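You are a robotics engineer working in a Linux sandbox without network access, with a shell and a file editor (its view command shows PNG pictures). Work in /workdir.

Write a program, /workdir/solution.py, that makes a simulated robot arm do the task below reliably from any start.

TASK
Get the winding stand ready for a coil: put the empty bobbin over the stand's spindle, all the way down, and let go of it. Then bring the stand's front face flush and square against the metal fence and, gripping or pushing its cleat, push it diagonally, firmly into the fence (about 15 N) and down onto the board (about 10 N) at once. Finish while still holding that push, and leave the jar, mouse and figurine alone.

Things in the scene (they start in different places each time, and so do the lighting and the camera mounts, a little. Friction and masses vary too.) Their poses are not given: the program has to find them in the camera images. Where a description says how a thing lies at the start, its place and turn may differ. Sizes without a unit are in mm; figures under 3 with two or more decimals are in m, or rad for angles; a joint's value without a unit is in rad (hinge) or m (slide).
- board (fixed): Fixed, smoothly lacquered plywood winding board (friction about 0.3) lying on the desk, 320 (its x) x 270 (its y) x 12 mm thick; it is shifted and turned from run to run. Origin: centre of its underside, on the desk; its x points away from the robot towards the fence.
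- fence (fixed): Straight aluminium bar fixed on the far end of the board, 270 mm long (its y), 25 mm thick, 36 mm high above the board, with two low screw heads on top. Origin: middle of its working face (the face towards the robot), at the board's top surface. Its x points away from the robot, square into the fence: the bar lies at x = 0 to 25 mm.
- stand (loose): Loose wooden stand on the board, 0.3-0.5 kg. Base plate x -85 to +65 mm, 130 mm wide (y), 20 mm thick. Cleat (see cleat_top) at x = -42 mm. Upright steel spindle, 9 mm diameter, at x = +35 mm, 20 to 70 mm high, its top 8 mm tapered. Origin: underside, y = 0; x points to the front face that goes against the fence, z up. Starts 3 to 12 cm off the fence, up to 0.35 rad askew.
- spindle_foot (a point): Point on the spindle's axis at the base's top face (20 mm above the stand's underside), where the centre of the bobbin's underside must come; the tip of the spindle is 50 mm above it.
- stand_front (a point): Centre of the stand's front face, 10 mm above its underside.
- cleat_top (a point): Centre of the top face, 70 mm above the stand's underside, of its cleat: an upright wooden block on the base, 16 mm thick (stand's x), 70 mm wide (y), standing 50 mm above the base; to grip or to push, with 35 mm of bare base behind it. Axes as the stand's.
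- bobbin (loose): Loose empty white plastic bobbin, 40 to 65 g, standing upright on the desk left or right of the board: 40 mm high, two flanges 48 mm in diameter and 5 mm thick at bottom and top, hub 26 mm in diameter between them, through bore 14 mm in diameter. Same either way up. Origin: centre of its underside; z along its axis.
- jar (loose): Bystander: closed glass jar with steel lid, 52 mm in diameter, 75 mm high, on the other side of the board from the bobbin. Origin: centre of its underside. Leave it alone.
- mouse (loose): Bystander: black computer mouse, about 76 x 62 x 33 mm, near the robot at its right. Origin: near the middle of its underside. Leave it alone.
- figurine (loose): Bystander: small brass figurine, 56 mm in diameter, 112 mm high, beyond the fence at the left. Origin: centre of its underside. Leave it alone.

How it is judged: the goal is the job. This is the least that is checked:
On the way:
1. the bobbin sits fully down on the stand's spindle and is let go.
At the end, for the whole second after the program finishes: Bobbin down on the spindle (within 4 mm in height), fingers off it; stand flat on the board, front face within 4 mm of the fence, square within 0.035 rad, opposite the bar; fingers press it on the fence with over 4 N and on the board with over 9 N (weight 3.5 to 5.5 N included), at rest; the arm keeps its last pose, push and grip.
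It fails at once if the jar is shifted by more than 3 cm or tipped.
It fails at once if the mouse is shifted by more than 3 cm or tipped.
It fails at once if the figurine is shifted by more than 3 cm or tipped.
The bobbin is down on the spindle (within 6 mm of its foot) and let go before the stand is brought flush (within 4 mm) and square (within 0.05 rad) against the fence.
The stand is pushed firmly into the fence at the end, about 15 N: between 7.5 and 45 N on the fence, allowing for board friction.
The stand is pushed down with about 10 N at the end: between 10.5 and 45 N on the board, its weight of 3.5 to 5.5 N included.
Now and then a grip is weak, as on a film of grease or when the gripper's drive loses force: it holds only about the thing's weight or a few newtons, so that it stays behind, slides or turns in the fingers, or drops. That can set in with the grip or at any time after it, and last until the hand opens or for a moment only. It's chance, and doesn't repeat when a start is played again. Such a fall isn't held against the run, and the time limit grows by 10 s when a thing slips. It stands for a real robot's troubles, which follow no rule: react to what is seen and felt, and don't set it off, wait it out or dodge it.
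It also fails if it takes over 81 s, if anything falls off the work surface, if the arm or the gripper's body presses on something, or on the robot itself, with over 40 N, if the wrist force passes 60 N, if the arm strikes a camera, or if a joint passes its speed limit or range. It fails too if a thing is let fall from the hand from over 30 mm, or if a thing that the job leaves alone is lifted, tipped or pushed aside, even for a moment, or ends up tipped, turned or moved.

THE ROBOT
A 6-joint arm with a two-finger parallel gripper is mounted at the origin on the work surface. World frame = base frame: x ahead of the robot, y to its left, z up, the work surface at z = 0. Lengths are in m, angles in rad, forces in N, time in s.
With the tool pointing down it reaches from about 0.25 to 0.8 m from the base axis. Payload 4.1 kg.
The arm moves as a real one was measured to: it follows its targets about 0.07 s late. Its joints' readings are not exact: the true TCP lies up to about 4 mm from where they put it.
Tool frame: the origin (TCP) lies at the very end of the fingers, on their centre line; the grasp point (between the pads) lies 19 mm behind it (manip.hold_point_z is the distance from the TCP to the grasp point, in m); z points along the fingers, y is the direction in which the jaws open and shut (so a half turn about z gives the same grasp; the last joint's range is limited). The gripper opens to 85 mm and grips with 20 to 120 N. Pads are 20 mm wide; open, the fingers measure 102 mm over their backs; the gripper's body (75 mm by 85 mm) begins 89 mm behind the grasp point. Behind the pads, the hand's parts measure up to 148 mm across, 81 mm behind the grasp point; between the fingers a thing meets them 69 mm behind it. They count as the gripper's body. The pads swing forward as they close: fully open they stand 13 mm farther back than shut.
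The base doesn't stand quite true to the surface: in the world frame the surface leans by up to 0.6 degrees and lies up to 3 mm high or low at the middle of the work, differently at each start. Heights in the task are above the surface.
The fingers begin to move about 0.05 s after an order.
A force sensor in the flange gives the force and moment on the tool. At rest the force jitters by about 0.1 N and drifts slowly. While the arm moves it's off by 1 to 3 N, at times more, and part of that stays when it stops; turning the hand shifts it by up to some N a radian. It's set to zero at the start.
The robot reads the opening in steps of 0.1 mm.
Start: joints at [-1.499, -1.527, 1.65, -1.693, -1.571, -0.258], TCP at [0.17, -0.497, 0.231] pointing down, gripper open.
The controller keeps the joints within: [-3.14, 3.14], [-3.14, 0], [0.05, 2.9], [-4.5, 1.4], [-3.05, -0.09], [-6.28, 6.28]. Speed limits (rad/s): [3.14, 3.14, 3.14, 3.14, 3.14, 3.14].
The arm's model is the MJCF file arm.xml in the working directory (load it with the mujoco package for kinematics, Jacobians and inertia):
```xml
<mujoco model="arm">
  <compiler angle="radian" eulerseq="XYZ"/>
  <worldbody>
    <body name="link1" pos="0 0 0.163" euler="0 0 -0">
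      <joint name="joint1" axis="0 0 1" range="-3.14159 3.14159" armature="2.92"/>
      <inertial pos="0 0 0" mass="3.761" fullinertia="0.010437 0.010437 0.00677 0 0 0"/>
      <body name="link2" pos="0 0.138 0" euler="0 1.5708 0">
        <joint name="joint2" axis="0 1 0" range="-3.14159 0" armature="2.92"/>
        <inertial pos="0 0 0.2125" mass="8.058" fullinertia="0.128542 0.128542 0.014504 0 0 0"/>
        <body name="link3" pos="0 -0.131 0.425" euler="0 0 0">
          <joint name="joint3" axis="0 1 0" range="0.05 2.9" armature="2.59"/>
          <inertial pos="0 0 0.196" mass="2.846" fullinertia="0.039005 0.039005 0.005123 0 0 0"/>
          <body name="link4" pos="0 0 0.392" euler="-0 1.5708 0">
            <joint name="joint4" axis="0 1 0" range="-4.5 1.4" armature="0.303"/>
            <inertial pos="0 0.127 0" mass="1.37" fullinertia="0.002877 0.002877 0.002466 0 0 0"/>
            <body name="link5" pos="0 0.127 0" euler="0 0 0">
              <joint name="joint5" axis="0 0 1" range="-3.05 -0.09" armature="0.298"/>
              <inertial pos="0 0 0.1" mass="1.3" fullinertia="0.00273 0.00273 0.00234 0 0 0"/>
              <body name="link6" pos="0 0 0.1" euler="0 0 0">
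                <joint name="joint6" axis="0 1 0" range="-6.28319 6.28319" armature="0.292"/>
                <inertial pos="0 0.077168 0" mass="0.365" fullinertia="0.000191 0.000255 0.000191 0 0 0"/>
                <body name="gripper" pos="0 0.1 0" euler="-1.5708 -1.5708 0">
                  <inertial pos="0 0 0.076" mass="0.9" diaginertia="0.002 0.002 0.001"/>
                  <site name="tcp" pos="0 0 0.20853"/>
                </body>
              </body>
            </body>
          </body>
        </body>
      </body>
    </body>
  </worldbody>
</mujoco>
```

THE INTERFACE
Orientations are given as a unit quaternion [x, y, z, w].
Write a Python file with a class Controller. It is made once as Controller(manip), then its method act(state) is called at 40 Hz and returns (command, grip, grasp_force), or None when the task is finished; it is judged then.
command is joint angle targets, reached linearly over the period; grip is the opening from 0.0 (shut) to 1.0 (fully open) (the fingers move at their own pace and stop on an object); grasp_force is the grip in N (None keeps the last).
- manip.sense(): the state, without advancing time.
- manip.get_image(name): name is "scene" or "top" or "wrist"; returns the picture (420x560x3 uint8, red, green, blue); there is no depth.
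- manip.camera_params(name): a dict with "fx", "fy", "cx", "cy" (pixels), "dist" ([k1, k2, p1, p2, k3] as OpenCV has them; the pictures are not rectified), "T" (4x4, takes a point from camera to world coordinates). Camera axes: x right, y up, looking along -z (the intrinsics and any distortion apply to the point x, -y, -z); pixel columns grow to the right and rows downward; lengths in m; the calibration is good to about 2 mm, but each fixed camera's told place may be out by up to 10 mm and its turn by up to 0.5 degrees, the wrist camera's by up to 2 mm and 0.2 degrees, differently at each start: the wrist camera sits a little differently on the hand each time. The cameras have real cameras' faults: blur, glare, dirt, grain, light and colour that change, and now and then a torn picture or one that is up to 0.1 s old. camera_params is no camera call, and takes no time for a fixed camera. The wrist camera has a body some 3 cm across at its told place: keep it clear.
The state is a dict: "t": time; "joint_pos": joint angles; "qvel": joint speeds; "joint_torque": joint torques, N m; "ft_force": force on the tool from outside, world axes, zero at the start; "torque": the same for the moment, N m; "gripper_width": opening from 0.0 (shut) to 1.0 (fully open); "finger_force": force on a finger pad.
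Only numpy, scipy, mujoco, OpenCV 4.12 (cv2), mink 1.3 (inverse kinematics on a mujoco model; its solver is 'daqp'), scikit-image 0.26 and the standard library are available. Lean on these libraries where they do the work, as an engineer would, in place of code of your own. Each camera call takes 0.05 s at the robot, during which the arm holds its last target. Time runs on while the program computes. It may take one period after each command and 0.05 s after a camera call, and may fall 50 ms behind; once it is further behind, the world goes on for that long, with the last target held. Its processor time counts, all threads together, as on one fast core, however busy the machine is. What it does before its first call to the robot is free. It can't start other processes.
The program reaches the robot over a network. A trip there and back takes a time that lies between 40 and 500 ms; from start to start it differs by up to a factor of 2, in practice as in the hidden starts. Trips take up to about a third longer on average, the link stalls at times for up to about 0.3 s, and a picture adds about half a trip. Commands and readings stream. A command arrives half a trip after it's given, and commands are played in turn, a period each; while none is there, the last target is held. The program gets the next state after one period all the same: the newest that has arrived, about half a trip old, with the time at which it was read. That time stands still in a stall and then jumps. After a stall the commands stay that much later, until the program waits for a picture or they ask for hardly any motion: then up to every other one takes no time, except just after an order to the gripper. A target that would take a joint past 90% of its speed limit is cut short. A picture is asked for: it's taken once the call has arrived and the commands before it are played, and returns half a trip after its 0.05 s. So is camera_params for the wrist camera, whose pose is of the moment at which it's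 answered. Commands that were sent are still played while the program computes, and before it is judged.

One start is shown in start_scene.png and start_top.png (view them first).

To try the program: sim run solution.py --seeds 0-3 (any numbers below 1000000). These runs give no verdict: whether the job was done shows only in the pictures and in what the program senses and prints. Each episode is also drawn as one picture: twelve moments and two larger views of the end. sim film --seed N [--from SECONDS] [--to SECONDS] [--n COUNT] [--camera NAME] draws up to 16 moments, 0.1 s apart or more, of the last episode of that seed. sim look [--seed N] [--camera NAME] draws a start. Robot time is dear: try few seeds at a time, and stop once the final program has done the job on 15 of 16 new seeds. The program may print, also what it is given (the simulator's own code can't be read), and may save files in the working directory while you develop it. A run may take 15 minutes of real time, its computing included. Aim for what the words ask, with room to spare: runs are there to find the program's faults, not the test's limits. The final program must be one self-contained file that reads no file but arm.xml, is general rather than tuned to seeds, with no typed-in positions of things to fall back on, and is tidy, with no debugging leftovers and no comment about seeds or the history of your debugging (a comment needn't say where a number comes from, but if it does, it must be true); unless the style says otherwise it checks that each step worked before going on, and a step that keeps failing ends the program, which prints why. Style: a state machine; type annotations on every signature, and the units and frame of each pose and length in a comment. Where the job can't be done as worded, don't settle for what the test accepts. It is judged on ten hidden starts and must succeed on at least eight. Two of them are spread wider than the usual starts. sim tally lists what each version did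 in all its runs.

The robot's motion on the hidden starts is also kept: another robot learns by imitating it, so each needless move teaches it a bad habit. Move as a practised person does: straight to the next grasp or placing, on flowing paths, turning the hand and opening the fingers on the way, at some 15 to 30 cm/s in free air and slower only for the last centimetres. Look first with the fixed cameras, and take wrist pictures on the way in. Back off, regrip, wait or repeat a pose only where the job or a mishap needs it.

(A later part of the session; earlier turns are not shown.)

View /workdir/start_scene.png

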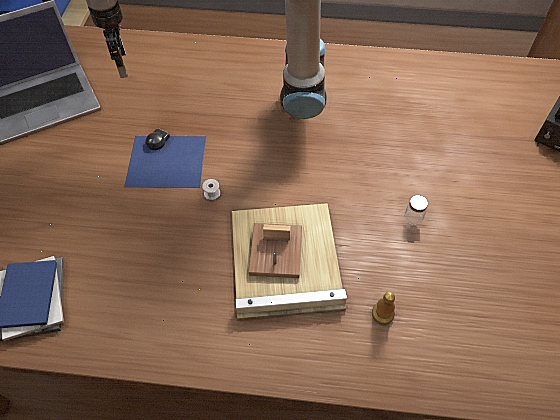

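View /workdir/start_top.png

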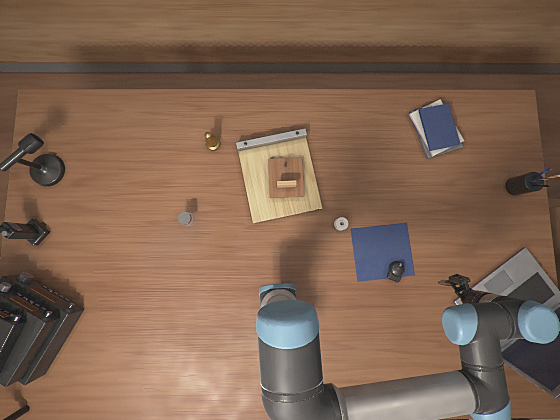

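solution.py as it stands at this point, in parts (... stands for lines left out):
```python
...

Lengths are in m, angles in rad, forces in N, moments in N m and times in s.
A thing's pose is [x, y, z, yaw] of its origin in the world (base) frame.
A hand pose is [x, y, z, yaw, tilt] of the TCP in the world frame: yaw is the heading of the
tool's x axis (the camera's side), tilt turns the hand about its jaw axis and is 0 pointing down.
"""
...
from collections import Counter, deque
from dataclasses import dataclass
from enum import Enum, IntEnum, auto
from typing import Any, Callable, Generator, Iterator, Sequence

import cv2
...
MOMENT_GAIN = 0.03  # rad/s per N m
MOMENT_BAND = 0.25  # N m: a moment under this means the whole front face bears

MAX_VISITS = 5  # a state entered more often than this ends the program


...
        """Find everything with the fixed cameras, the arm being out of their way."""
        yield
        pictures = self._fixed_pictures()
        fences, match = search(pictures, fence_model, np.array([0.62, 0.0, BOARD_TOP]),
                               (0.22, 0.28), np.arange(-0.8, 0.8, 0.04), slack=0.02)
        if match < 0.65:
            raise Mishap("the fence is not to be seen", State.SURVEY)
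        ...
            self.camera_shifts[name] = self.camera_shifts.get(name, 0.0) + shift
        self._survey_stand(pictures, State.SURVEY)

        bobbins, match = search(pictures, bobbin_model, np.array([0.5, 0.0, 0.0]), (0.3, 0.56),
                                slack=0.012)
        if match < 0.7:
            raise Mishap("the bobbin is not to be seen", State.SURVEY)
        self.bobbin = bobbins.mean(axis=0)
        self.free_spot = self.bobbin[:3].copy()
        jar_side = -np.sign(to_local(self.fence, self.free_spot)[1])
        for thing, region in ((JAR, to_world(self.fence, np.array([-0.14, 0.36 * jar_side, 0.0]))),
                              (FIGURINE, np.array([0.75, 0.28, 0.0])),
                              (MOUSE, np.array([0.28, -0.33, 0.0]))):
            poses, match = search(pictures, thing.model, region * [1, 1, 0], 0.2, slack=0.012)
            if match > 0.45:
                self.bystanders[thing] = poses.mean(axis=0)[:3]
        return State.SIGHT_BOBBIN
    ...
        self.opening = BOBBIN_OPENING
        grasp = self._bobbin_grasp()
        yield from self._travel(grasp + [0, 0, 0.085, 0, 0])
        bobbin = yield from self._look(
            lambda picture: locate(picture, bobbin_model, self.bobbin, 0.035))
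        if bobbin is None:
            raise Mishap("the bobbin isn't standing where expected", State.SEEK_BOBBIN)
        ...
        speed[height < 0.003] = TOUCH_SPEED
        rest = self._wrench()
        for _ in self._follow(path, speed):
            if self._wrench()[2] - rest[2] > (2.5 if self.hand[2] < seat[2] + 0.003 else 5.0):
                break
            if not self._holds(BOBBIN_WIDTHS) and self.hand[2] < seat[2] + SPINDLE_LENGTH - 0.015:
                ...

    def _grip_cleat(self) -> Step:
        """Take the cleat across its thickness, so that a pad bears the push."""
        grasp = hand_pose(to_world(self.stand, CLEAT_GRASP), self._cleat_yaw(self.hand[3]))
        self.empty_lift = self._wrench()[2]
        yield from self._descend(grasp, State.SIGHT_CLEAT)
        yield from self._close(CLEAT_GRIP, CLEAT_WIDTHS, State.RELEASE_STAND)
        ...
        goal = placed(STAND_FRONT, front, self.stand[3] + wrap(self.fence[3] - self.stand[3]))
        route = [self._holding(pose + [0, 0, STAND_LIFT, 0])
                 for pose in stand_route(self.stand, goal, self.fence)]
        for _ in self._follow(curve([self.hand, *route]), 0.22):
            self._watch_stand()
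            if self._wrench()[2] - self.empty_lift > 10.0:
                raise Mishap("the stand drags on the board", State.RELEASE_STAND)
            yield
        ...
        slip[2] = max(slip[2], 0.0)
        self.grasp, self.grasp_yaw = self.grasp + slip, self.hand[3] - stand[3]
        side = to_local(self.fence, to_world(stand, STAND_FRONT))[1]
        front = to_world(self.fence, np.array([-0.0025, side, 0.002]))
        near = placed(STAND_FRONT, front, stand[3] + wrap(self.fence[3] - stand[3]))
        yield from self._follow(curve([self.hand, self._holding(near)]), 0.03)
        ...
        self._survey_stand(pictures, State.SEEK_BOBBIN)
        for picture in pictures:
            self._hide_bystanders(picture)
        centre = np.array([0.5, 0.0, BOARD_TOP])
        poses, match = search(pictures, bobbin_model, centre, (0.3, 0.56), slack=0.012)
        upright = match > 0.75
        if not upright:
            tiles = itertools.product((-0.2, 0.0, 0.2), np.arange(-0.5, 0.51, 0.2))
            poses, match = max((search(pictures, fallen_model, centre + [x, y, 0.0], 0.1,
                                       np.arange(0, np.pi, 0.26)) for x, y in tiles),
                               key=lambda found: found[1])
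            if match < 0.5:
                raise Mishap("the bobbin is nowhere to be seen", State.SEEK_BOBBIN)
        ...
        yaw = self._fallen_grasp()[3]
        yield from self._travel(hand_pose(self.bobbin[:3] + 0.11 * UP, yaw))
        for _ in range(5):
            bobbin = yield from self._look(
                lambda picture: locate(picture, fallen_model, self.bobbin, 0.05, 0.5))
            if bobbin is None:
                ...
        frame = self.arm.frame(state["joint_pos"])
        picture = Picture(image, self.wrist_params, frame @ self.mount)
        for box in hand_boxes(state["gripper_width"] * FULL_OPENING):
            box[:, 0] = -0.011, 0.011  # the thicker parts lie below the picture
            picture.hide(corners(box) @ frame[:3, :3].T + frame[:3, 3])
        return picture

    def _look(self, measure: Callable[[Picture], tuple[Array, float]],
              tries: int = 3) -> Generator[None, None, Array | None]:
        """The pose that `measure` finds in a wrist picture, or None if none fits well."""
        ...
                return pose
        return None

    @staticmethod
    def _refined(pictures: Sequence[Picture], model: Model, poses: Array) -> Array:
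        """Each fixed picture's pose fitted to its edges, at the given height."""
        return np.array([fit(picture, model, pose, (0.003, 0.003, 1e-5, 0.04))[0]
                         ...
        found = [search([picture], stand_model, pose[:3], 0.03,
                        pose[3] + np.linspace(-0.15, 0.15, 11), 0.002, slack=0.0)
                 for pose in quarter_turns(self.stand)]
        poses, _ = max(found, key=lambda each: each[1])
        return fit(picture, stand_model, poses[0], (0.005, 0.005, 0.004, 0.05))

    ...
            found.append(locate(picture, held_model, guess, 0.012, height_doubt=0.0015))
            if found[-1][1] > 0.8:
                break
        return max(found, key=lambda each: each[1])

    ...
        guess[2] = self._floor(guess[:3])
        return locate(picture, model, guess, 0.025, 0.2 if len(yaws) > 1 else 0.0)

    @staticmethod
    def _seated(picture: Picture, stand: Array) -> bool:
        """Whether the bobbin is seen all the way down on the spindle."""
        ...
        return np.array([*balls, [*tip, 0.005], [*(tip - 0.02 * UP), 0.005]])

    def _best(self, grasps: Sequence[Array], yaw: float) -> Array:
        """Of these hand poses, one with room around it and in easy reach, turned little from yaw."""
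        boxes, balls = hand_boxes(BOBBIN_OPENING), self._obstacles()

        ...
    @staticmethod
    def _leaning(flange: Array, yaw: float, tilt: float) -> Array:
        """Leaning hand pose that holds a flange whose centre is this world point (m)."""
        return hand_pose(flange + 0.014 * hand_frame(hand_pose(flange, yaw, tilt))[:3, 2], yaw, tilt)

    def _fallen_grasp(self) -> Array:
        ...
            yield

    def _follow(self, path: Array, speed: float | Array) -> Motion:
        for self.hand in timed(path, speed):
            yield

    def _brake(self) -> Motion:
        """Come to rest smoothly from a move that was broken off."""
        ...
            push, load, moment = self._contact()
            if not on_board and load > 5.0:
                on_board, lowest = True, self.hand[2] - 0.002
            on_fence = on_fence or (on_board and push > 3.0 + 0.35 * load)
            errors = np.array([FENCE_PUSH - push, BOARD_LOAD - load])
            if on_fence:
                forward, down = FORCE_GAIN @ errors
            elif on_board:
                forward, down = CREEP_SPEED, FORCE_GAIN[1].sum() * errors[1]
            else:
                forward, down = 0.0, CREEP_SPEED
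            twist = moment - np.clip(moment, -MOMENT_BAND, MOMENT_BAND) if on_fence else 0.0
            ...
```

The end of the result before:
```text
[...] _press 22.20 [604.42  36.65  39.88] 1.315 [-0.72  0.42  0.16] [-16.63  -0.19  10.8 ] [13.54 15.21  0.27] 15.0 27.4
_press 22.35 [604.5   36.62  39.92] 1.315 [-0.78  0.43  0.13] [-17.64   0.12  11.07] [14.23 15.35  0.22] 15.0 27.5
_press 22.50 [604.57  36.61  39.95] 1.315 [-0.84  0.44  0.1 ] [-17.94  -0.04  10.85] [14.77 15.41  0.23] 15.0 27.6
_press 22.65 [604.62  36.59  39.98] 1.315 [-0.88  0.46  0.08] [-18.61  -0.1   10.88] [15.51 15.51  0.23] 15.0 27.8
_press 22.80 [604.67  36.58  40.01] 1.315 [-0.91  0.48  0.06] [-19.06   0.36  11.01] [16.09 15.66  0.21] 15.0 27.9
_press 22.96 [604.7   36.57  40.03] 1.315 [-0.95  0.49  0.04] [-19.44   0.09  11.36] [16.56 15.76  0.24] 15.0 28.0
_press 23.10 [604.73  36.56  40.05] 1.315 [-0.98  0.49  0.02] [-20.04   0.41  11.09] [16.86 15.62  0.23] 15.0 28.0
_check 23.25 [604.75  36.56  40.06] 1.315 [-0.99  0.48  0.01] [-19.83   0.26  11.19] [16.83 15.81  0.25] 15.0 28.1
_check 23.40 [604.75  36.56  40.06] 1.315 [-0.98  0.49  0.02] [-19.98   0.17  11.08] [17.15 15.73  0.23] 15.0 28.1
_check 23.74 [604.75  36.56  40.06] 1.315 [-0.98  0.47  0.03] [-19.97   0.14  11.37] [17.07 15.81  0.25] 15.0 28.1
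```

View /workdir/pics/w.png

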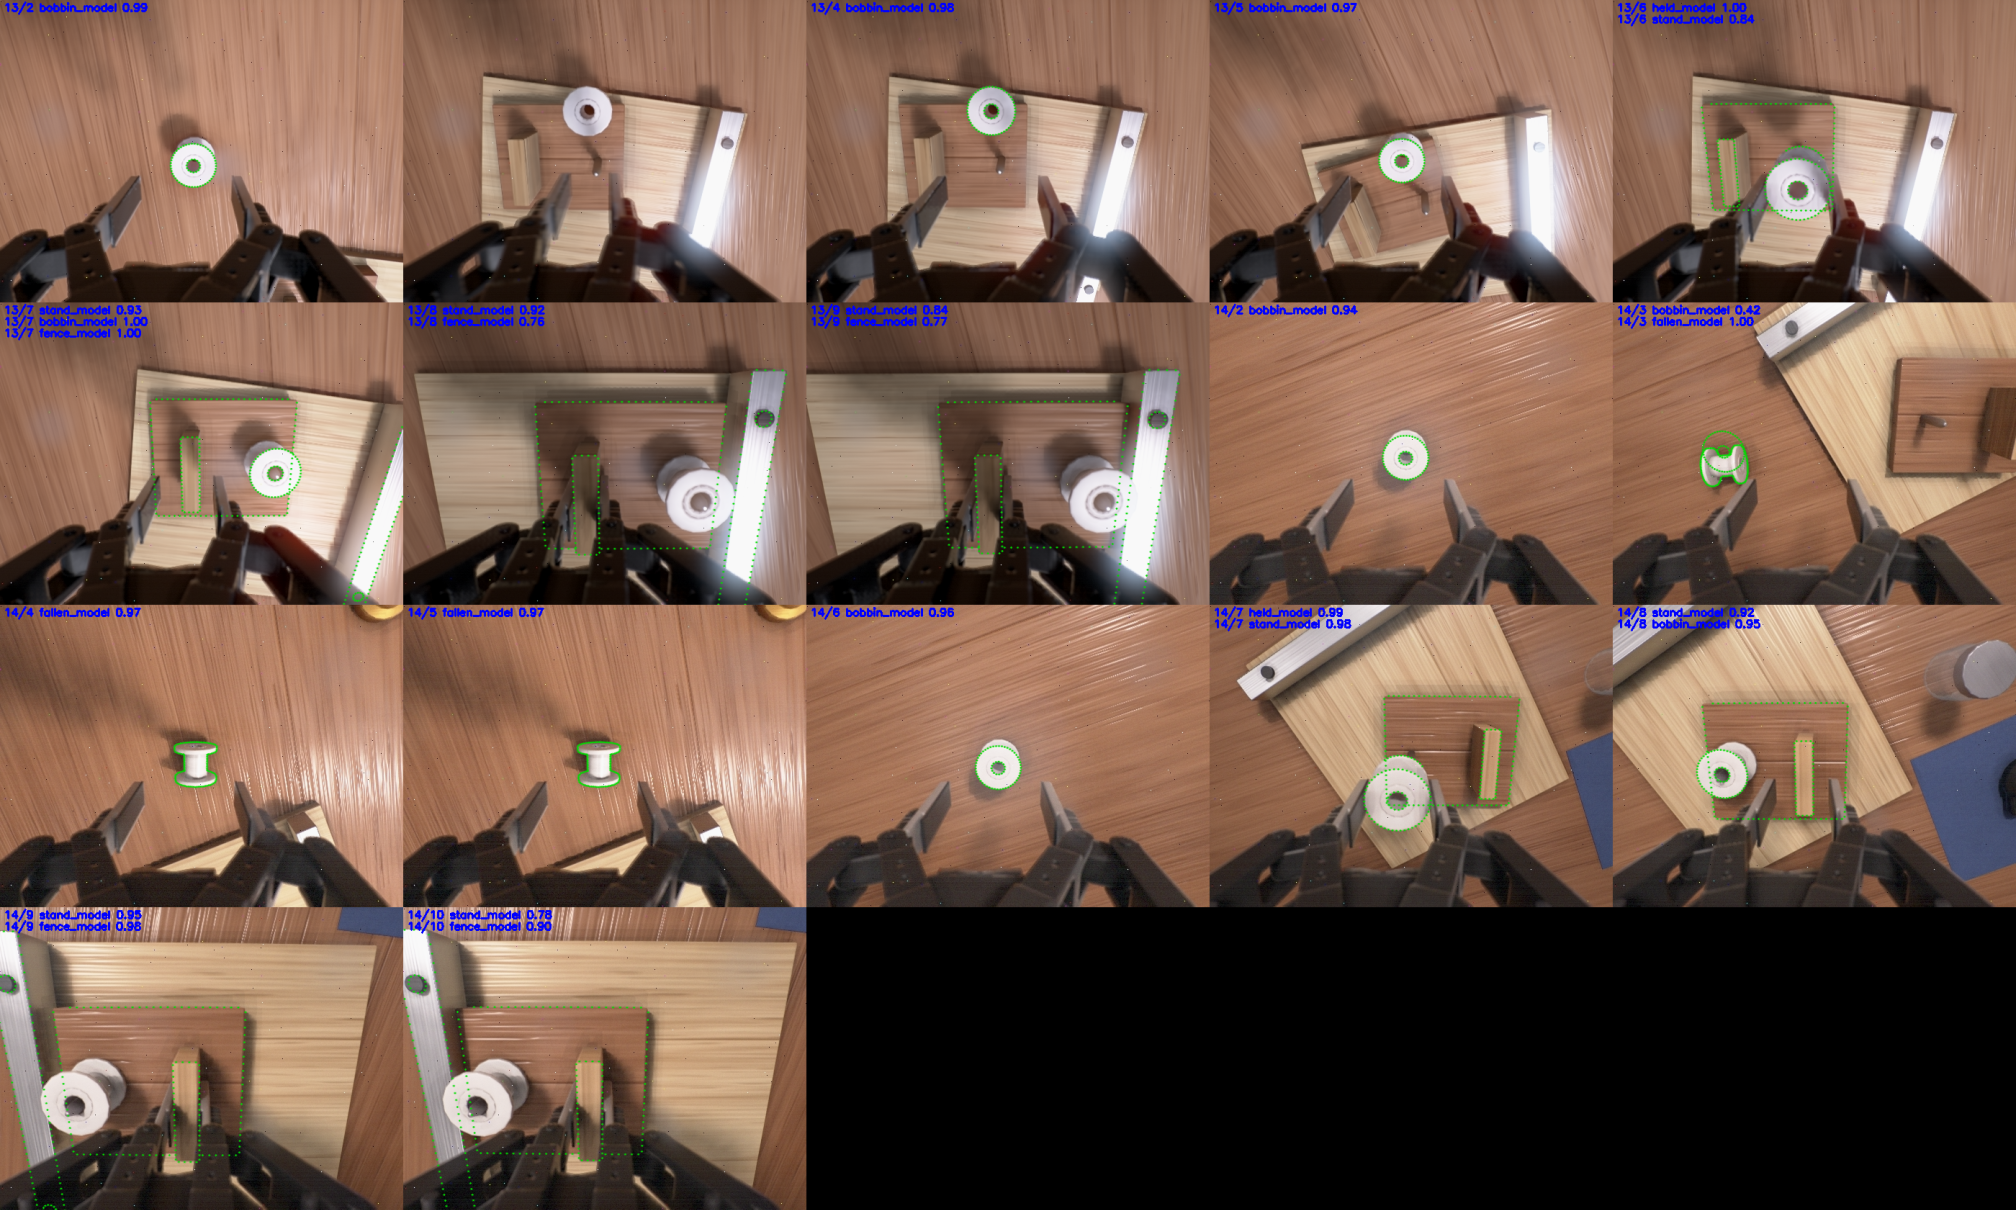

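```bash
cd /workdir; python - <<'E'
s=open('solution.py').read()
def R(a,b):
    global s
    assert s.count(a)==1,(a,s.count(a)); s=s.replace(a,b)
def between(a,b,new):
    global s
    i=s.index(a); j=s.index(b,i); s=s[:i]+new+s[j:]
R("from typing import","from operator import itemgetter\nfrom typing import")
s=s.replace("key=lambda found: found[1]","key=itemgetter(1)").replace("key=lambda each: each[1]","key=itemgetter(1)")
R('''self._look(
            lambda picture: locate(picture, bobbin_model, self.bobbin, 0.035))''',"self._look(bobbin_model, self.bobbin, 0.035)")
R('''self._look(
                lambda picture: locate(picture, fallen_model, self.bobbin, 0.05, 0.5))''',"self._look(fallen_model, self.bobbin, 0.05, 0.5)")
R('''self._look(
            lambda picture: locate(picture, stand_model, self.stand, 0.02, 0.3), tries=1)''',"self._look(stand_model, self.stand, 0.02, 0.3)")
between("    def _look(","    @staticmethod\n    def _refined",'''    def _look(self, model: Model, guess: Array, reach: float,
              swing: float = 0.0) -> Generator[None, None, Array | None]:
        """A thing's pose within `reach` (m) and `swing` (rad) of a guess, seen from the wrist.

        A poor fit is tried again with new pictures; None if the thing isn't there.
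        """
        found = []
        for _ in range(3):
            found.append(locate((yield from self._wrist_picture()), model, guess, reach, swing))
            if found[-1][1] > 0.65:
                break
        pose, share = max(found, key=itemgetter(1))
        return pose if share > 0.5 else None

''')
R("# the thicker parts lie below the picture","# slimmed to what shows in the picture")
R('''        for self.hand in timed(path, speed):
            yield
''','''        """Move along hand poses (m/s); a feeling move pauses while the readings stand still."""
        for pose in timed(path, speed):
            feeling = np.linalg.norm(pose - self.hand) < 1.1 * TOUCH_SPEED * PERIOD
            while feeling and not self.fresh:
                yield
            self.hand = pose
            yield
''')
R("0.003 else 5.0)","0.003 else 6.0)")
R('''        grasp = hand_pose(to_world(self.stand, CLEAT_GRASP), self._cleat_yaw(self.hand[3]))
''','''        gap = -to_local(self.fence, to_world(self.stand, corners(STAND_BASE)))[:, 0].max()
        # Closing centres the cleat in the hand: let that draw the stand off the fence, not into it.
        self.stand[:3] -= turn(self.fence[3]) @ [np.clip(0.004 - gap, 0.0, 0.004), 0.0, 0.0]
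        grasp = hand_pose(to_world(self.stand, CLEAT_GRASP), self._cleat_yaw(self.hand[3]))
''')
R('''        for _ in self._follow(curve([self.hand, *route]), 0.22):
            self._watch_stand()
            if self._wrench()[2] - self.empty_lift > 10.0:''','''        for tick, _ in enumerate(self._follow(curve([self.hand, *route]), 0.22)):
            self._watch_stand()
            if tick * PERIOD > 0.5 and self._wrench()[2] - self.empty_lift > 10.0:''')
R('''                forward, down = CREEP_SPEED, FORCE_GAIN[1].sum() * errors[1]
''','''                forward, down = FORCE_GAIN[0, 0] * errors[0], FORCE_GAIN[1].sum() * errors[1]
''')
R("push > 3.0 + 0.35 * load","push > 2.5 + 0.3 * load")
R("np.array([-0.0025, side, 0.002])","np.array([-0.002, side, 0.002])")
R('''MAX_VISITS =''','''# Where the survey searches: middles (m, world frame) and half sizes (m, along x and y).
FENCE_AREA = np.array([0.62, 0.0, BOARD_TOP]), (0.22, 0.28)
WORK_AREA = np.array([0.5, 0.0, 0.0]), (0.3, 0.56)
FAR_LEFT_AREA = np.array([0.75, 0.28, 0.0]), (0.2, 0.2)
NEAR_RIGHT_AREA = np.array([0.28, -0.33, 0.0]), (0.2, 0.2)

MAX_VISITS =''')
R('''np.array([0.62, 0.0, BOARD_TOP]),
                               (0.22, 0.28), np.arange(-0.8, 0.8, 0.04), slack=0.02)''','''*FENCE_AREA, np.arange(-0.8, 0.8, 0.04),
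                               slack=0.02)''')
R('''np.array([0.5, 0.0, 0.0]), (0.3, 0.56),
                                slack=0.012)''','''*WORK_AREA, slack=0.012)''')
between("        for thing, region in ((JAR","            if match > 0.45:",'''        beside = to_world(self.fence, np.array([-0.14, 0.36 * jar_side, -BOARD_TOP])), (0.2, 0.2)
        for thing, area in ((JAR, beside), (FIGURINE, FAR_LEFT_AREA), (MOUSE, NEAR_RIGHT_AREA)):
            poses, match = search(pictures, thing.model, *area, slack=0.012)
''')
R('''        centre = np.array([0.5, 0.0, BOARD_TOP])
        poses, match = search(pictures, bobbin_model, centre, (0.3, 0.56), slack=0.012)''','''        centre = WORK_AREA[0] + BOARD_TOP * UP
        poses, match = search(pictures, bobbin_model, centre, WORK_AREA[1], slack=0.012)''')
R('''        """Of these hand poses, one with room around it and in easy reach, turned little from yaw."""''','''        """Of these hand poses, one with room around it, in easy reach and near this yaw."""''')
R('''        return hand_pose(flange + 0.014 * hand_frame(hand_pose(flange, yaw, tilt))[:3, 2], yaw, tilt)''','''        pointing = hand_frame(hand_pose(flange, yaw, tilt))[:3, 2]
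        return hand_pose(flange + 0.014 * pointing, yaw, tilt)''')
R('''A hand pose is [x''','''Points are in the world frame unless they are named after a thing or a comment says otherwise.
A hand pose is [x''')
R("Points are in the world frame unless they are named after a thing or a comment says otherwise.","Points are in the world frame, except those given to to_world or returned by to_local, which are\nin the frame of the thing named there, and where a comment says otherwise.")
open('solution.py','w').write(s)
E
awk 'length>100{print FILENAME": "FNR}' solution.py; grep -n lambda solution.py; sed -n '/^class Controller/,$p' solution.py; cat solution.py dev/wrap.py > dev/run.py; sim run dev/run.py --seeds 16-21 | grep -v drawn
```

```text
class Controller:
    """State machine: each state is a generator that sets the targets for one period at a time."""

    def __init__(self, manip: Any) -> None:
        self.manip = manip
        self.arm = Arm()
        self.state = manip.sense()
        self.fresh = True  # whether the state is newer than the one before
        self.wrenches: deque[Array] = deque(maxlen=4)  # latest [force, moment], world axes
        self.arm.configuration.update(self.state["joint_pos"])
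        frame = self.arm.frame(self.state["joint_pos"])
        self.wrist_params = manip.camera_params("wrist")
        self.mount = np.linalg.inv(frame) @ self.wrist_params["T"]  # camera to tool frame, m
        self.home = hand_pose(frame[:3, 3], np.arctan2(frame[1, 0], frame[0, 0]))
        self.hand = self.home.copy()  # commanded hand pose
        self.stride = np.zeros(5)  # its change in the last period
        self.opening = FULL_OPENING  # commanded, m
        self.grip_force = BOBBIN_GRIP
        # Poses of the things in the world frame, all set by the survey before they are used.
        self.fence, self.stand, self.bobbin = np.zeros((3, 4))
        self.survey_error = np.zeros(3)  # wrist camera's places less fixed cameras', m, world axes
        self.free_spot = np.zeros(3)  # where the bobbin first stood, m, world frame
        self.bystanders: dict[Bystander, Array] = {}  # their feet, m, world frame
        self.camera_shifts: dict[str, Array] = {}  # m, world axes: make the fixed cameras agree
        self.grasp = CLEAT_GRASP.copy()  # TCP in the held stand's frame, m
        self.grasp_yaw = 0.0  # hand's yaw less the held stand's
        self.empty_lift = 0.0  # vertical force read with the hand empty, N
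        self.tare = np.zeros(6)  # wrench with the stand hanging free
        self.machine = self._run()

    def act(self, state: dict[str, Any]) -> tuple[Array, float, float] | None:
        self.fresh = state["t"] > self.state["t"]
        self.state = state
        self.wrenches.append(np.r_[state["ft_force"], state["torque"]])
        before = self.hand.copy()
        try:
            next(self.machine)
        except StopIteration:
            return None
        self.stride = self.hand - before
        return self.arm.solve(self.hand), self.opening / FULL_OPENING, self.grip_force

    def _run(self) -> Motion:
        steps: dict[State, Callable[[], Step]] = {
            State.SURVEY: self._survey,
            State.SIGHT_BOBBIN: self._sight_bobbin,
            State.GRIP_BOBBIN: self._grip_bobbin,
            State.CARRY_BOBBIN: self._carry_bobbin,
            State.THREAD_BOBBIN: self._thread_bobbin,
            State.SIGHT_CLEAT: self._sight_cleat,
            State.GRIP_CLEAT: self._grip_cleat,
            State.CARRY_STAND: self._carry_stand,
            State.PRESS: self._press,
            State.CHECK: self._check,
            State.RECOVER_BOBBIN: self._recover_bobbin,
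            State.SEEK_BOBBIN: self._seek_bobbin,
            State.RIGHT_BOBBIN: self._right_bobbin,
            State.RELEASE_STAND: self._release_stand,
        }
        visits: Counter[State] = Counter()
        state, reason = State.SURVEY, ""
        while state is not State.DONE:
            visits[state] += 1
            if visits[state] > MAX_VISITS:
                print(f"Giving up: {state.name} was tried {MAX_VISITS} times; last, {reason}.")
                return
            try:
                state = yield from steps[state]()
            except Mishap as mishap:
                print(f"{self.state['t']:.1f} s, {state.name}: {mishap}.")
                state, reason = mishap.remedy, str(mishap)

    # -------------------------------------------------------------------------- states

    def _survey(self) -> Step:
        """Find everything with the fixed cameras, the arm being out of their way."""
        yield
        pictures = self._fixed_pictures()
        fences, match = search(pictures, fence_model, *FENCE_AREA, np.arange(-0.8, 0.8, 0.04),
                               slack=0.02)
        if match < 0.65:
            raise Mishap("the fence is not to be seen", State.SURVEY)
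        fences = self._refined(pictures, fence_model, fences)
        self.fence = fences.mean(axis=0)
        for name, picture, fence in zip(("top", "scene"), pictures, fences):
            shift = self.fence[:3] - fence[:3]
            picture.eye += shift
            self.camera_shifts[name] = self.camera_shifts.get(name, 0.0) + shift
        self._survey_stand(pictures, State.SURVEY)

        bobbins, match = search(pictures, bobbin_model, *WORK_AREA, slack=0.012)
        if match < 0.7:
            raise Mishap("the bobbin is not to be seen", State.SURVEY)
        self.bobbin = bobbins.mean(axis=0)
        self.free_spot = self.bobbin[:3].copy()
        jar_side = -np.sign(to_local(self.fence, self.free_spot)[1])
        beside = to_world(self.fence, np.array([-0.14, 0.36 * jar_side, -BOARD_TOP])), (0.2, 0.2)
        for thing, area in ((JAR, beside), (FIGURINE, FAR_LEFT_AREA), (MOUSE, NEAR_RIGHT_AREA)):
            poses, match = search(pictures, thing.model, *area, slack=0.012)
            if match > 0.45:
                self.bystanders[thing] = poses.mean(axis=0)[:3]
        return State.SIGHT_BOBBIN

    def _sight_bobbin(self) -> Step:
        """Go over the bobbin and measure it with the wrist camera."""
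        self.opening = BOBBIN_OPENING
        grasp = self._bobbin_grasp()
        yield from self._travel(grasp + [0, 0, 0.085, 0, 0])
        bobbin = yield from self._look(bobbin_model, self.bobbin, 0.035)
        if bobbin is None:
            raise Mishap("the bobbin isn't standing where expected", State.SEEK_BOBBIN)
        self.bobbin = bobbin
        return State.GRIP_BOBBIN

    def _grip_bobbin(self) -> Step:
        """Take the bobbin by its top flange."""
        grasp = hand_pose(self._bobbin_grasp(), self.hand[3])
        yield from self._descend(grasp, State.RECOVER_BOBBIN)
        yield from self._close(BOBBIN_GRIP, BOBBIN_WIDTHS, State.RECOVER_BOBBIN)
        return State.CARRY_BOBBIN

    def _carry_bobbin(self) -> Step:
        """Bring the bobbin over the spindle, with the jaws turned as the cleat will need them."""
        over = to_world(self.stand, SPINDLE_FOOT) + (SPINDLE_LENGTH + 0.043) * UP
        for _ in self._travel(hand_pose(over, self._cleat_yaw()), load=0.02):
            self._watch_bobbin()
            yield
        return State.THREAD_BOBBIN

    def _thread_bobbin(self) -> Step:
        """Measure bobbin and stand in one picture, lower the one over the spindle and let go."""
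        for _ in range(3):
            picture = yield from self._wrist_picture()
            self._watch_bobbin()
            held, held_share = self._locate_held_bobbin(picture)
            picture.hide(cylinder(held[:3], FLANGE_RADIUS + 0.002, BOBBIN_HEIGHT))
            stand, stand_share = self._locate_stand(picture)
            if min(held_share, stand_share) > 0.5:
                break
        else:
            raise Mishap("bobbin and stand can't both be made out", State.RECOVER_BOBBIN)
        self._set_stand(stand)
        offset = to_world(stand, SPINDLE_FOOT) - held[:3]  # m, world axes
        if np.hypot(*offset[:2]) > 0.035:
            raise Mishap("the spindle is elsewhere", State.CARRY_BOBBIN)

        seat = self.hand + [*offset, 0, 0]
        rise = np.array([0, 0, 1.0, 0, 0])
        path = curve([self.hand, seat + (SPINDLE_LENGTH + 0.018) * rise,
                      seat + (SPINDLE_LENGTH - 0.006) * rise, seat - 0.005 * rise])
        height = path[:, 2] - seat[2]
        speed = np.where(np.abs(height - SPINDLE_LENGTH + 0.002) < 0.006, 0.03, 0.1)
        speed[height < 0.003] = TOUCH_SPEED
        rest = self._wrench()
        for _ in self._follow(path, speed):
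            if self._wrench()[2] - rest[2] > (2.5 if self.hand[2] < seat[2] + 0.003 else 6.0):
                break
            if not self._holds(BOBBIN_WIDTHS) and self.hand[2] < seat[2] + SPINDLE_LENGTH - 0.015:
                break
            self._watch_bobbin()
            yield
        if self._holds(BOBBIN_WIDTHS) and self.hand[2] > seat[2] + 0.008:
            raise Mishap("the bobbin caught on the spindle", State.CARRY_BOBBIN)
        yield from self._open(BOBBIN_OPENING)
        return State.SIGHT_CLEAT

    def _sight_cleat(self) -> Step:
        """Go over the cleat, measure the stand again and see that the bobbin is down."""
        over = to_world(self.stand, CLEAT_GRASP) + 0.062 * UP
        for _ in self._travel(hand_pose(over, self._cleat_yaw(self.hand[3]))):
            if self.hand[2] > over[2] - 0.015:
                self.opening = CLEAT_OPENING
            yield
        for _ in range(3):
            picture = yield from self._wrist_picture()
            stand, share = self._locate_stand(picture)
            if share > 0.5:
                self._set_stand(stand)
                if self._seated(picture, stand):
                    self._spot_fence(picture)
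                    return State.GRIP_CLEAT
        raise Mishap("the bobbin is not seen down on the spindle", State.SEEK_BOBBIN)

    def _grip_cleat(self) -> Step:
        """Take the cleat across its thickness, so that a pad bears the push."""
        gap = -to_local(self.fence, to_world(self.stand, corners(STAND_BASE)))[:, 0].max()
        # Closing centres the cleat in the hand: let that draw the stand off the fence, not into it.
        self.stand[:3] -= turn(self.fence[3]) @ [np.clip(0.004 - gap, 0.0, 0.004), 0.0, 0.0]
        grasp = hand_pose(to_world(self.stand, CLEAT_GRASP), self._cleat_yaw(self.hand[3]))
        self.empty_lift = self._wrench()[2]
        yield from self._descend(grasp, State.SIGHT_CLEAT)
        yield from self._close(CLEAT_GRIP, CLEAT_WIDTHS, State.RELEASE_STAND)
        self.grasp, self.grasp_yaw = CLEAT_GRASP.copy(), self.hand[3] - self.stand[3]
        return State.CARRY_STAND

    def _carry_stand(self) -> Step:
        """Lift the stand just off the board, turn it and bring it close before the fence."""
        side = np.clip(to_local(self.fence, to_world(self.stand, STAND_CENTRE))[1], -0.035, 0.035)
        front = to_world(self.fence, np.array([-STAGING_GAP, side, 0.0]))
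        goal = placed(STAND_FRONT, front, self.stand[3] + wrap(self.fence[3] - self.stand[3]))
        route = [self._holding(pose + [0, 0, STAND_LIFT, 0])
                 for pose in stand_route(self.stand, goal, self.fence)]
        for tick, _ in enumerate(self._follow(curve([self.hand, *route]), 0.22)):
            self._watch_stand()
            if tick * PERIOD > 0.5 and self._wrench()[2] - self.empty_lift > 10.0:
                raise Mishap("the stand drags on the board", State.RELEASE_STAND)
            yield
        return State.PRESS

    def _press(self) -> Step:
        """Measure the gap, set the stand down at the fence and build up the push."""
        stand = yield from self._measure_at_fence(on_board=False)
        yield from self._wait(0.1)
        self.tare = self._wrench()
        slip = to_local(stand, self.hand[:3]) - self.grasp
        hangs = self.empty_lift - self.tare[2] > 1.2
        if not hangs or np.linalg.norm(slip) > 0.006:
            raise Mishap("the stand slipped in the fingers", State.RELEASE_STAND)
        slip[2] = max(slip[2], 0.0)
        self.grasp, self.grasp_yaw = self.grasp + slip, self.hand[3] - stand[3]
        side = to_local(self.fence, to_world(stand, STAND_FRONT))[1]
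        front = to_world(self.fence, np.array([-0.002, side, 0.002]))
        near = placed(STAND_FRONT, front, stand[3] + wrap(self.fence[3] - stand[3]))
        yield from self._follow(curve([self.hand, self._holding(near)]), 0.03)
        yield from self._build_push(touching=False)
        return State.CHECK

    def _check(self) -> Step:
        """Holding still, see that the stand is flush and square and feel that the push lasts."""
        stand = yield from self._measure_at_fence(on_board=True)
        gap = -to_local(self.fence, to_world(stand, STAND_FRONT))[0]
        skew = wrap(stand[3] - self.fence[3])
        if gap > 0.0035 or abs(skew) > 0.025:
            raise Mishap(f"the stand is {gap:.4f} m and {skew:.3f} rad off the fence",
                         State.RELEASE_STAND)
        yield from self._wait(0.2)
        self._watch_stand()
        push, load, _ = self._contact()
        if max(abs(push - FENCE_PUSH), abs(load - BOARD_LOAD)) > 2.5:
            yield from self._build_push(touching=True)
            raise Mishap("the push had drifted", State.CHECK)
        print(f"Done: pushing with {push:.1f} N, {load:.1f} N on the board, "
              f"gap {1000 * gap:.1f} mm, {skew:.3f} rad askew.")
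        return State.DONE

    def _recover_bobbin(self) -> Step:
        """After a bad grip: free the hand and look for the bobbin under it."""
        yield from self._brake()
        if self._holds(BOBBIN_WIDTHS) and self.hand[2] > self.bobbin[2] + 0.035:
            spot = self.free_spot + BOBBIN_GRASP * UP
            yield from self._travel(hand_pose(spot + 0.03 * UP, self.hand[3]), load=0.02)
            yield from self._set_down(hand_pose(spot, self.hand[3]), margin=0.02)
        yield from self._open(BOBBIN_OPENING)
        over = np.r_[self.hand[:2], max(self.hand[2], self._floor(self.hand[:3]) + 0.1)]
        yield from self._travel(hand_pose(over, self.hand[3]))
        picture = yield from self._wrist_picture()
        self._hide_bystanders(picture)
        bobbin, share = self._locate_dropped(picture, bobbin_model, [0.0])
        if share > 0.7:
            self.bobbin = bobbin
            below = np.hypot(*(bobbin[:2] - self.hand[:2])) < 0.015
            return State.GRIP_BOBBIN if below and not self._over_spindle() else self._fetch()
        bobbin, share = self._locate_dropped(picture, fallen_model, np.arange(0, np.pi, 0.2))
        if share > 0.7:
            self.bobbin = bobbin
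            return State.RIGHT_BOBBIN
        return State.SEEK_BOBBIN

    def _seek_bobbin(self) -> Step:
        """Move out of the fixed cameras' way and find the bobbin, upright or on its side."""
        yield from self._travel(self.home)
        yield from self._wait(0.2)
        pictures = self._fixed_pictures()
        self._survey_stand(pictures, State.SEEK_BOBBIN)
        for picture in pictures:
            self._hide_bystanders(picture)
        centre = WORK_AREA[0] + BOARD_TOP * UP
        poses, match = search(pictures, bobbin_model, centre, WORK_AREA[1], slack=0.012)
        upright = match > 0.75
        if not upright:
            tiles = itertools.product((-0.2, 0.0, 0.2), np.arange(-0.5, 0.51, 0.2))
            poses, match = max((search(pictures, fallen_model, centre + [x, y, 0.0], 0.1,
                                       np.arange(0, np.pi, 0.26)) for x, y in tiles),
                               key=itemgetter(1))
            if match < 0.5:
                raise Mishap("the bobbin is nowhere to be seen", State.SEEK_BOBBIN)
< truncated lines 287-455 >
....fence[:2], stand[2] if on_board else self.fence[2], self.fence[3]]
            fence, fence_share = locate(picture, fence_model, guess, 0.008, 0.04, 1e-4)
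            if min(stand_share, fence_share) > 0.5:
                self.fence = fence
                return stand
        if stand_share > 0.5:
            print("The fence can't be made out from the wrist: going by the survey and by feel.")
            return stand
        raise Mishap("the stand is not seen in the fingers", State.RELEASE_STAND)

    # -------------------------------------------------------------------------- planning

    def _floor(self, point: Array) -> float:
        """Height (m) of the surface under a world point: the stand's base, board or desk."""
        for pose, box in ((self.stand, STAND_BASE), (self.fence, BOARD)):
            local = to_local(pose, point)[:2]
            if np.all((box[0, :2] < local) & (local < box[1, :2])):
                return pose[2] + box[1, 2]
        return self.free_spot[2]

    def _obstacles(self) -> Array:
        """Balls [x, y, z, radius] (m, world frame) that fill the things the hand could hit."""
        balls = []
        for thing, foot in self.bystanders.items():
            balls += [[*(foot + z * UP), thing.radius] for z in
                      np.linspace(thing.height - 0.8 * thing.radius, 0.0, 4)]
        for pose, box, radius in ((self.fence, FENCE_BAR, 0.004), (self.stand, STAND_CLEAT, 0.003),
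                                  (self.stand, STAND_BASE, 0.001)):
            edge = to_world(pose, box_top(box, 1, Cue.LIGHT, 0.012)[:, :3])
            balls += [[*point, radius] for point in edge]
        tip = to_world(self.stand, SPINDLE_FOOT + SPINDLE_LENGTH * UP)
        return np.array([*balls, [*tip, 0.005], [*(tip - 0.02 * UP), 0.005]])

    def _best(self, grasps: Sequence[Array], yaw: float) -> Array:
        """Of these hand poses, one with room around it, in easy reach and near this yaw."""
        boxes, balls = hand_boxes(BOBBIN_OPENING), self._obstacles()

        def cost(grasp: Array) -> float:
            wrist = grasp[:3] - 0.31 * hand_frame(grasp)[:3, 2]
            strain = max(0.0, abs(np.hypot(*wrist[:2]) - 0.52) - 0.18)
            crowding = max(0.0, CLEARANCE + 0.005 - clearance(grasp, boxes, balls))
            return abs(grasp[3] - yaw) + 300 * crowding + 100 * strain

        return min(grasps, key=cost)

    def _cleat_yaw(self, near: float | None = None) -> float:
        """The hand's yaw with the jaws along the stand's x that is nearest to `near`.

        By default it is the one that turns the last joint least from where it started.
        """
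        if near is None:
            near = self.home[3] + bearing(self.stand) - bearing(self.home)
        return near + wrap(self.stand[3] + np.pi / 2 - near, np.pi)

    def _bobbin_grasp(self) -> Array:
        """Hand pose on the upright bobbin, turned as for the cleat where there is room."""
        yaw = self._cleat_yaw()
        tcp = self.bobbin[:3] + BOBBIN_GRASP * UP
        return self._best([hand_pose(tcp, yaw + swing) for swing in np.linspace(-1.6, 1.6, 33)],
                          yaw)

    @staticmethod
    def _leaning(flange: Array, yaw: float, tilt: float) -> Array:
        """Leaning hand pose that holds a flange whose centre is this world point (m)."""
        pointing = hand_frame(hand_pose(flange, yaw, tilt))[:3, 2]
        return hand_pose(flange + 0.014 * pointing, yaw, tilt)

    def _fallen_grasp(self) -> Array:
        """Hand pose on a flange of the fallen bobbin, leaning out over that end."""
        near = bearing(self.bobbin)
        yaw = near + wrap(self.bobbin[3] - near, np.pi)
        middle = self.bobbin[:3] + FLANGE_RADIUS * UP
        end = turn(yaw)[:, 0] * (BOBBIN_HEIGHT - FLANGE_THICKNESS) / 2
        return self._best([self._leaning(middle + side * end, yaw, side * np.pi / 4)
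                           for side in (-1, 1)], yaw)

    def _over_spindle(self) -> bool:
        """Whether the upright bobbin is where the spindle is."""
        return np.hypot(*(self.bobbin[:3] - to_world(self.stand, SPINDLE_FOOT))[:2]) < 0.016

    def _fetch(self) -> State:
        """The state that goes on from an upright bobbin found after a mishap."""
        return State.SIGHT_CLEAT if self._over_spindle() else State.SIGHT_BOBBIN

    def _holding(self, stand: Array) -> Array:
        """Hand pose that holds the stand at this pose."""
        return hand_pose(to_world(stand, self.grasp), stand[3] + self.grasp_yaw)

    def _held_stand(self) -> Array:
        """The stand's pose if it hasn't slipped in the fingers."""
        return placed(self.grasp, self.hand[:3], self.hand[3] - self.grasp_yaw)

    # -------------------------------------------------------------------------- feeling

    def _wrench(self) -> Array:
        """Smoothed [force, moment] on the tool, world axes."""
        return np.mean(self.wrenches, axis=0)

    def _contact(self) -> tuple[float, float, float]:
        """Push towards the fence, load on the board and moment about the stand's front centre."""
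        wrench = self._wrench() - self.tare
        force = wrench[:3] @ turn(self.fence[3])
        lever = STAND_FRONT - self.grasp
        return -force[0], force[2], wrench[5] - np.cross(lever, force)[2]

    def _holds(self, widths: tuple[float, float]) -> bool:
        """Whether the fingers bear on something of this width (m)."""
        width = self.state["gripper_width"] * FULL_OPENING
        return widths[0] < width < widths[1] and self.state["finger_force"] > 0.05

    def _watch_bobbin(self, remedy: State = State.RECOVER_BOBBIN) -> None:
        if not self._holds(BOBBIN_WIDTHS):
            raise Mishap("the bobbin slipped out", remedy)

    def _watch_stand(self) -> None:
        if not self._holds(CLEAT_WIDTHS):
            raise Mishap("the grip on the cleat gave way", State.RELEASE_STAND)

    # -------------------------------------------------------------------------- moving

    @staticmethod
    def _wait(duration: float) -> Motion:
        for _ in range(round(duration / PERIOD)):
            yield

    def _follow(self, path: Array, speed: float | Array) -> Motion:
        """Move along hand poses (m/s); a feeling move pauses while the readings stand still."""
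        for pose in timed(path, speed):
            feeling = np.linalg.norm(pose - self.hand) < 1.1 * TOUCH_SPEED * PERIOD
            while feeling and not self.fresh:
                yield
            self.hand = pose
            yield

    def _brake(self) -> Motion:
        """Come to rest smoothly from a move that was broken off."""
        stride = self.stride.copy()
        for share in (0.8, 0.6, 0.4, 0.2):
            self.hand = self.hand + share * stride
            yield

    def _travel(self, goal: Array, load: float = 0.0, lift: float = 0.0) -> Motion:
        """Move in the lowest arc that clears everything.

        `load` (m) is how far a held bobbin reaches beyond the TCP, `lift` (m) the least rise.
        """
        boxes, balls = hand_boxes(BOBBIN_OPENING), self._obstacles()
        if load:
            boxes = np.r_[boxes, [[[-FLANGE_RADIUS] * 3, [FLANGE_RADIUS, FLANGE_RADIUS, load]]]]
        wanted = min(CLEARANCE, *(clearance(end, boxes, balls) - 0.004
                                  for end in (self.hand, goal)))
        for extra in np.arange(0.0, 0.13, 0.02):
            ends = np.array([self.hand, goal])
            top = max(self.hand[2] + lift, goal[2])
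            ends[:, 2] = np.array([top, min(top, goal[2] + 0.04 + lift)]) + extra
            middle = ends.mean(axis=0)
            middle[:2] *= max(1.0, 0.36 / np.hypot(*middle[:2]))  # keeps away from the base
            path = curve([self.hand, ends[0], middle, ends[1], goal])
            if min(clearance(pose, boxes, balls) for pose in path[::10]) > wanted:
                break
        yield from self._follow(path, TRAVEL_SPEED)

    def _descend(self, grasp: Array, remedy: State) -> Motion:
        """Line up with a grasp on the way down to it, and stop if the fingers meet something."""
        drop = (self.hand[2] - grasp[2]) * np.array([0, 0, 1.0, 0, 0])
        path = curve([self.hand, grasp + 0.9 * drop, grasp + 0.5 * drop, grasp])
        rest = self._wrench()
        for _ in self._follow(path, APPROACH_SPEED):
            if self._wrench()[2] - rest[2] > 10.0:
                self.stride[:] = 0.0
                raise Mishap("the fingers met something on the way down", remedy)
            yield

    def _set_down(self, place: Array, margin: float) -> Motion:
        """Lower what is held until it touches, within `margin` (m) in height of this hand pose."""
        path = curve([self.hand, place - [0, 0, margin, 0, 0]])
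        yield from self._wait(0.2)
        rest = self._wrench()
        for _ in self._follow(path, np.where(path[:, 2] < place[2] + margin, TOUCH_SPEED, 0.1)):
            if self._wrench()[2] - rest[2] > 2.0:
                return
            yield

    def _close(self, force: float, widths: tuple[float, float], remedy: State) -> Motion:
        """Shut the fingers until they rest on a thing of this width (m)."""
        self.opening, self.grip_force = 0.0, force
        gripped = 0
        for _ in self._wait(1.6):
            yield
            firm = self._holds(widths) and self.state["finger_force"] > force / 2
            gripped = gripped + self.fresh if firm else 0
            if gripped >= 3:
                return
        raise Mishap("the fingers didn't get a firm hold", remedy)

    def _open(self, opening: float) -> Motion:
        """Open the fingers (m) until they are clear of what they held."""
        self.opening = opening
        for _ in self._wait(1.6):
            yield
            if self.state["gripper_width"] * FULL_OPENING > opening - 0.012:
                return

    def _build_push(self, touching: bool) -> Motion:
        """Creep down, slide to the fence and servo the push, yielding in yaw until flush.

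        The board is loaded first, so that friction on the fence doesn't carry that load.
        """
        start = self._held_stand()
        on_board = on_fence = touching
        lowest = self.hand[2] - (0.002 if touching else 0.008)  # any lower, the fingers slide
        steady = 0
        for _ in self._wait(10.0):
            yield
            self._watch_stand()
            if not self.fresh:
                continue
            push, load, moment = self._contact()
            if not on_board and load > 5.0:
                on_board, lowest = True, self.hand[2] - 0.002
            on_fence = on_fence or (on_board and push > 2.5 + 0.3 * load)
            errors = np.array([FENCE_PUSH - push, BOARD_LOAD - load])
            if on_fence:
                forward, down = FORCE_GAIN @ errors
            elif on_board:
                forward, down = FORCE_GAIN[0, 0] * errors[0], FORCE_GAIN[1].sum() * errors[1]
            else:
                forward, down = 0.0, CREEP_SPEED
            twist = moment - np.clip(moment, -MOMENT_BAND, MOMENT_BAND) if on_fence else 0.0
            stand = self._held_stand()
            front = to_world(stand, STAND_FRONT)
            front += turn(self.fence[3]) @ [forward, 0.0, -down] * PERIOD
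            stand = placed(STAND_FRONT, front, stand[3] + MOMENT_GAIN * twist * PERIOD)
            self.hand = self._holding(stand)

            if self.hand[2] < lowest or to_local(start, stand[:3])[0] > 0.014:
                raise Mishap("the push doesn't build up", State.RELEASE_STAND)
            settled = np.abs(errors).max() < 1.5 and abs(twist) < MOMENT_BAND
            steady = steady + 1 if settled else 0
            if steady >= 10:
                return
        raise Mishap("the push doesn't settle", State.RELEASE_STAND)
seed 16: ran (21.12 s, 0.62 s of it while the program computed)
  peaks (forces smoothed over 0.04 s; joint_speed as a share of its limit): {'wrist_N': 20.4, 'joint_speed': 0.42}
  printed:
    Done: pushing with 17.3 N, 14.8 N on the board, gap -0.6 mm, -0.009 rad askew.
    _survey@0.0 _sight_bobbin@0.1 _grip_bobbin@3.7 _carry_bobbin@5.1 _thread_bobbin@6.8 _sight_cleat@9.7 _grip_cleat@10.7 _carry_stand@12.1 _press@15.0 _check@19.2
    /workdir/data/r_018.pkl
seed 17: ran (20.77 s, 0.62 s of it while the program computed)
  peaks (forces smoothed over 0.04 s; joint_speed as a share of its limit): {'wrist_N': 20.06, 'joint_speed': 0.23}
  printed:
    Done: pushing with 17.1 N, 15.8 N on the board, gap -1.5 mm, 0.002 rad askew.
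    _survey@0.0 _sight_bobbin@0.1 _grip_bobbin@5.5 _carry_bobbin@7.0 _thread_bobbin@9.0 _sight_cleat@11.7 _grip_cleat@12.8 _carry_stand@14.2 _press@14.8 _check@18.9
    /workdir/data/r_017.pkl
seed 18: ran (20.25 s, 0.7 s of it while the program computed)
  peaks (forces smoothed over 0.04 s; joint_speed as a share of its limit): {'wrist_N': 24.82, 'joint_speed': 0.42}
  printed:
    Done: pushing with 17.2 N, 14.6 N on the board, gap 2.3 mm, 0.010 rad askew.
    _survey@0.1 _sight_bobbin@0.1 _grip_bobbin@5.2 _carry_bobbin@6.7 _thread_bobbin@8.2 _sight_cleat@11.1 _grip_cleat@12.2 _carry_stand@13.6 _press@15.4 _check@18.2
    /workdir/data/r_015.pkl
seed 19: ran (20.76 s, 0.74 s of it while the program computed)
  peaks (forces smoothed over 0.04 s; joint_speed as a share of its limit): {'wrist_N': 20.02, 'joint_speed': 0.43}
  printed:
    Done: pushing with 17.3 N, 14.8 N on the board, gap -1.1 mm, 0.001 rad askew.
    _survey@0.1 _sight_bobbin@0.1 _grip_bobbin@5.1 _carry_bobbin@6.6 _thread_bobbin@8.5 _sight_cleat@11.3 _grip_cleat@12.4 _carry_stand@13.9 _press@15.2 _check@18.7
    /workdir/data/r_016.pkl
seed 20: ran (19.09 s, 0.54 s of it while the program computed)
  peaks (forces smoothed over 0.04 s; joint_speed as a share of its limit): {'wrist_N': 21.09, 'joint_speed': 0.43}
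  printed:
    Done: pushing with 17.6 N, 14.7 N on the board, gap -0.5 mm, -0.000 rad askew.
    _survey@0.1 _sight_bobbin@0.1 _grip_bobbin@3.4 _carry_bobbin@5.0 _thread_bobbin@6.6 _sight_cleat@9.4 _grip_cleat@10.5 _carry_stand@11.9 _press@13.5 _check@17.1
    /workdir/data/r_019.pkl
seed 21: ran (36.53 s, 0.77 s of it while the program computed)
  peaks (forces smoothed over 0.04 s; joint_speed as a share of its limit): {'wrist_N': 29.69, 'joint_speed': 0.43}
  printed:
    20.1 s, CHECK: the stand is 0.0022 m and -0.031 rad off the fence.
    23.3 s, PRESS: the stand slipped in the fingers.
    27.6 s, PRESS: the stand slipped in the fingers.
    Done: pushing with 17.3 N, 15.5 N on the board, gap 3.2 mm, -0.010 rad askew.
    _survey@0.0 _sight_bobbin@0.1 _grip_bobbin@3.0 _carry_bobbin@4.4 _thread_bobbin@6.9 _sight_cleat@9.9 _grip_cleat@10.9 _carry_stand@12.4 _press@14.0 _check@20.0 _release_stand@20.1 _grip_cleat@21.6 _carry_stand@22.4 _press@22.8 _release_stand@23.3 _grip_cleat@26.1 _carry_stand@26.9 _press@27.2 _release_stand@27.6 _grip_cleat@30.3 _carry_stand@31.1 _press@31.4 _check@34.5
    /workdir/data/r_020.pkl
6 run
```

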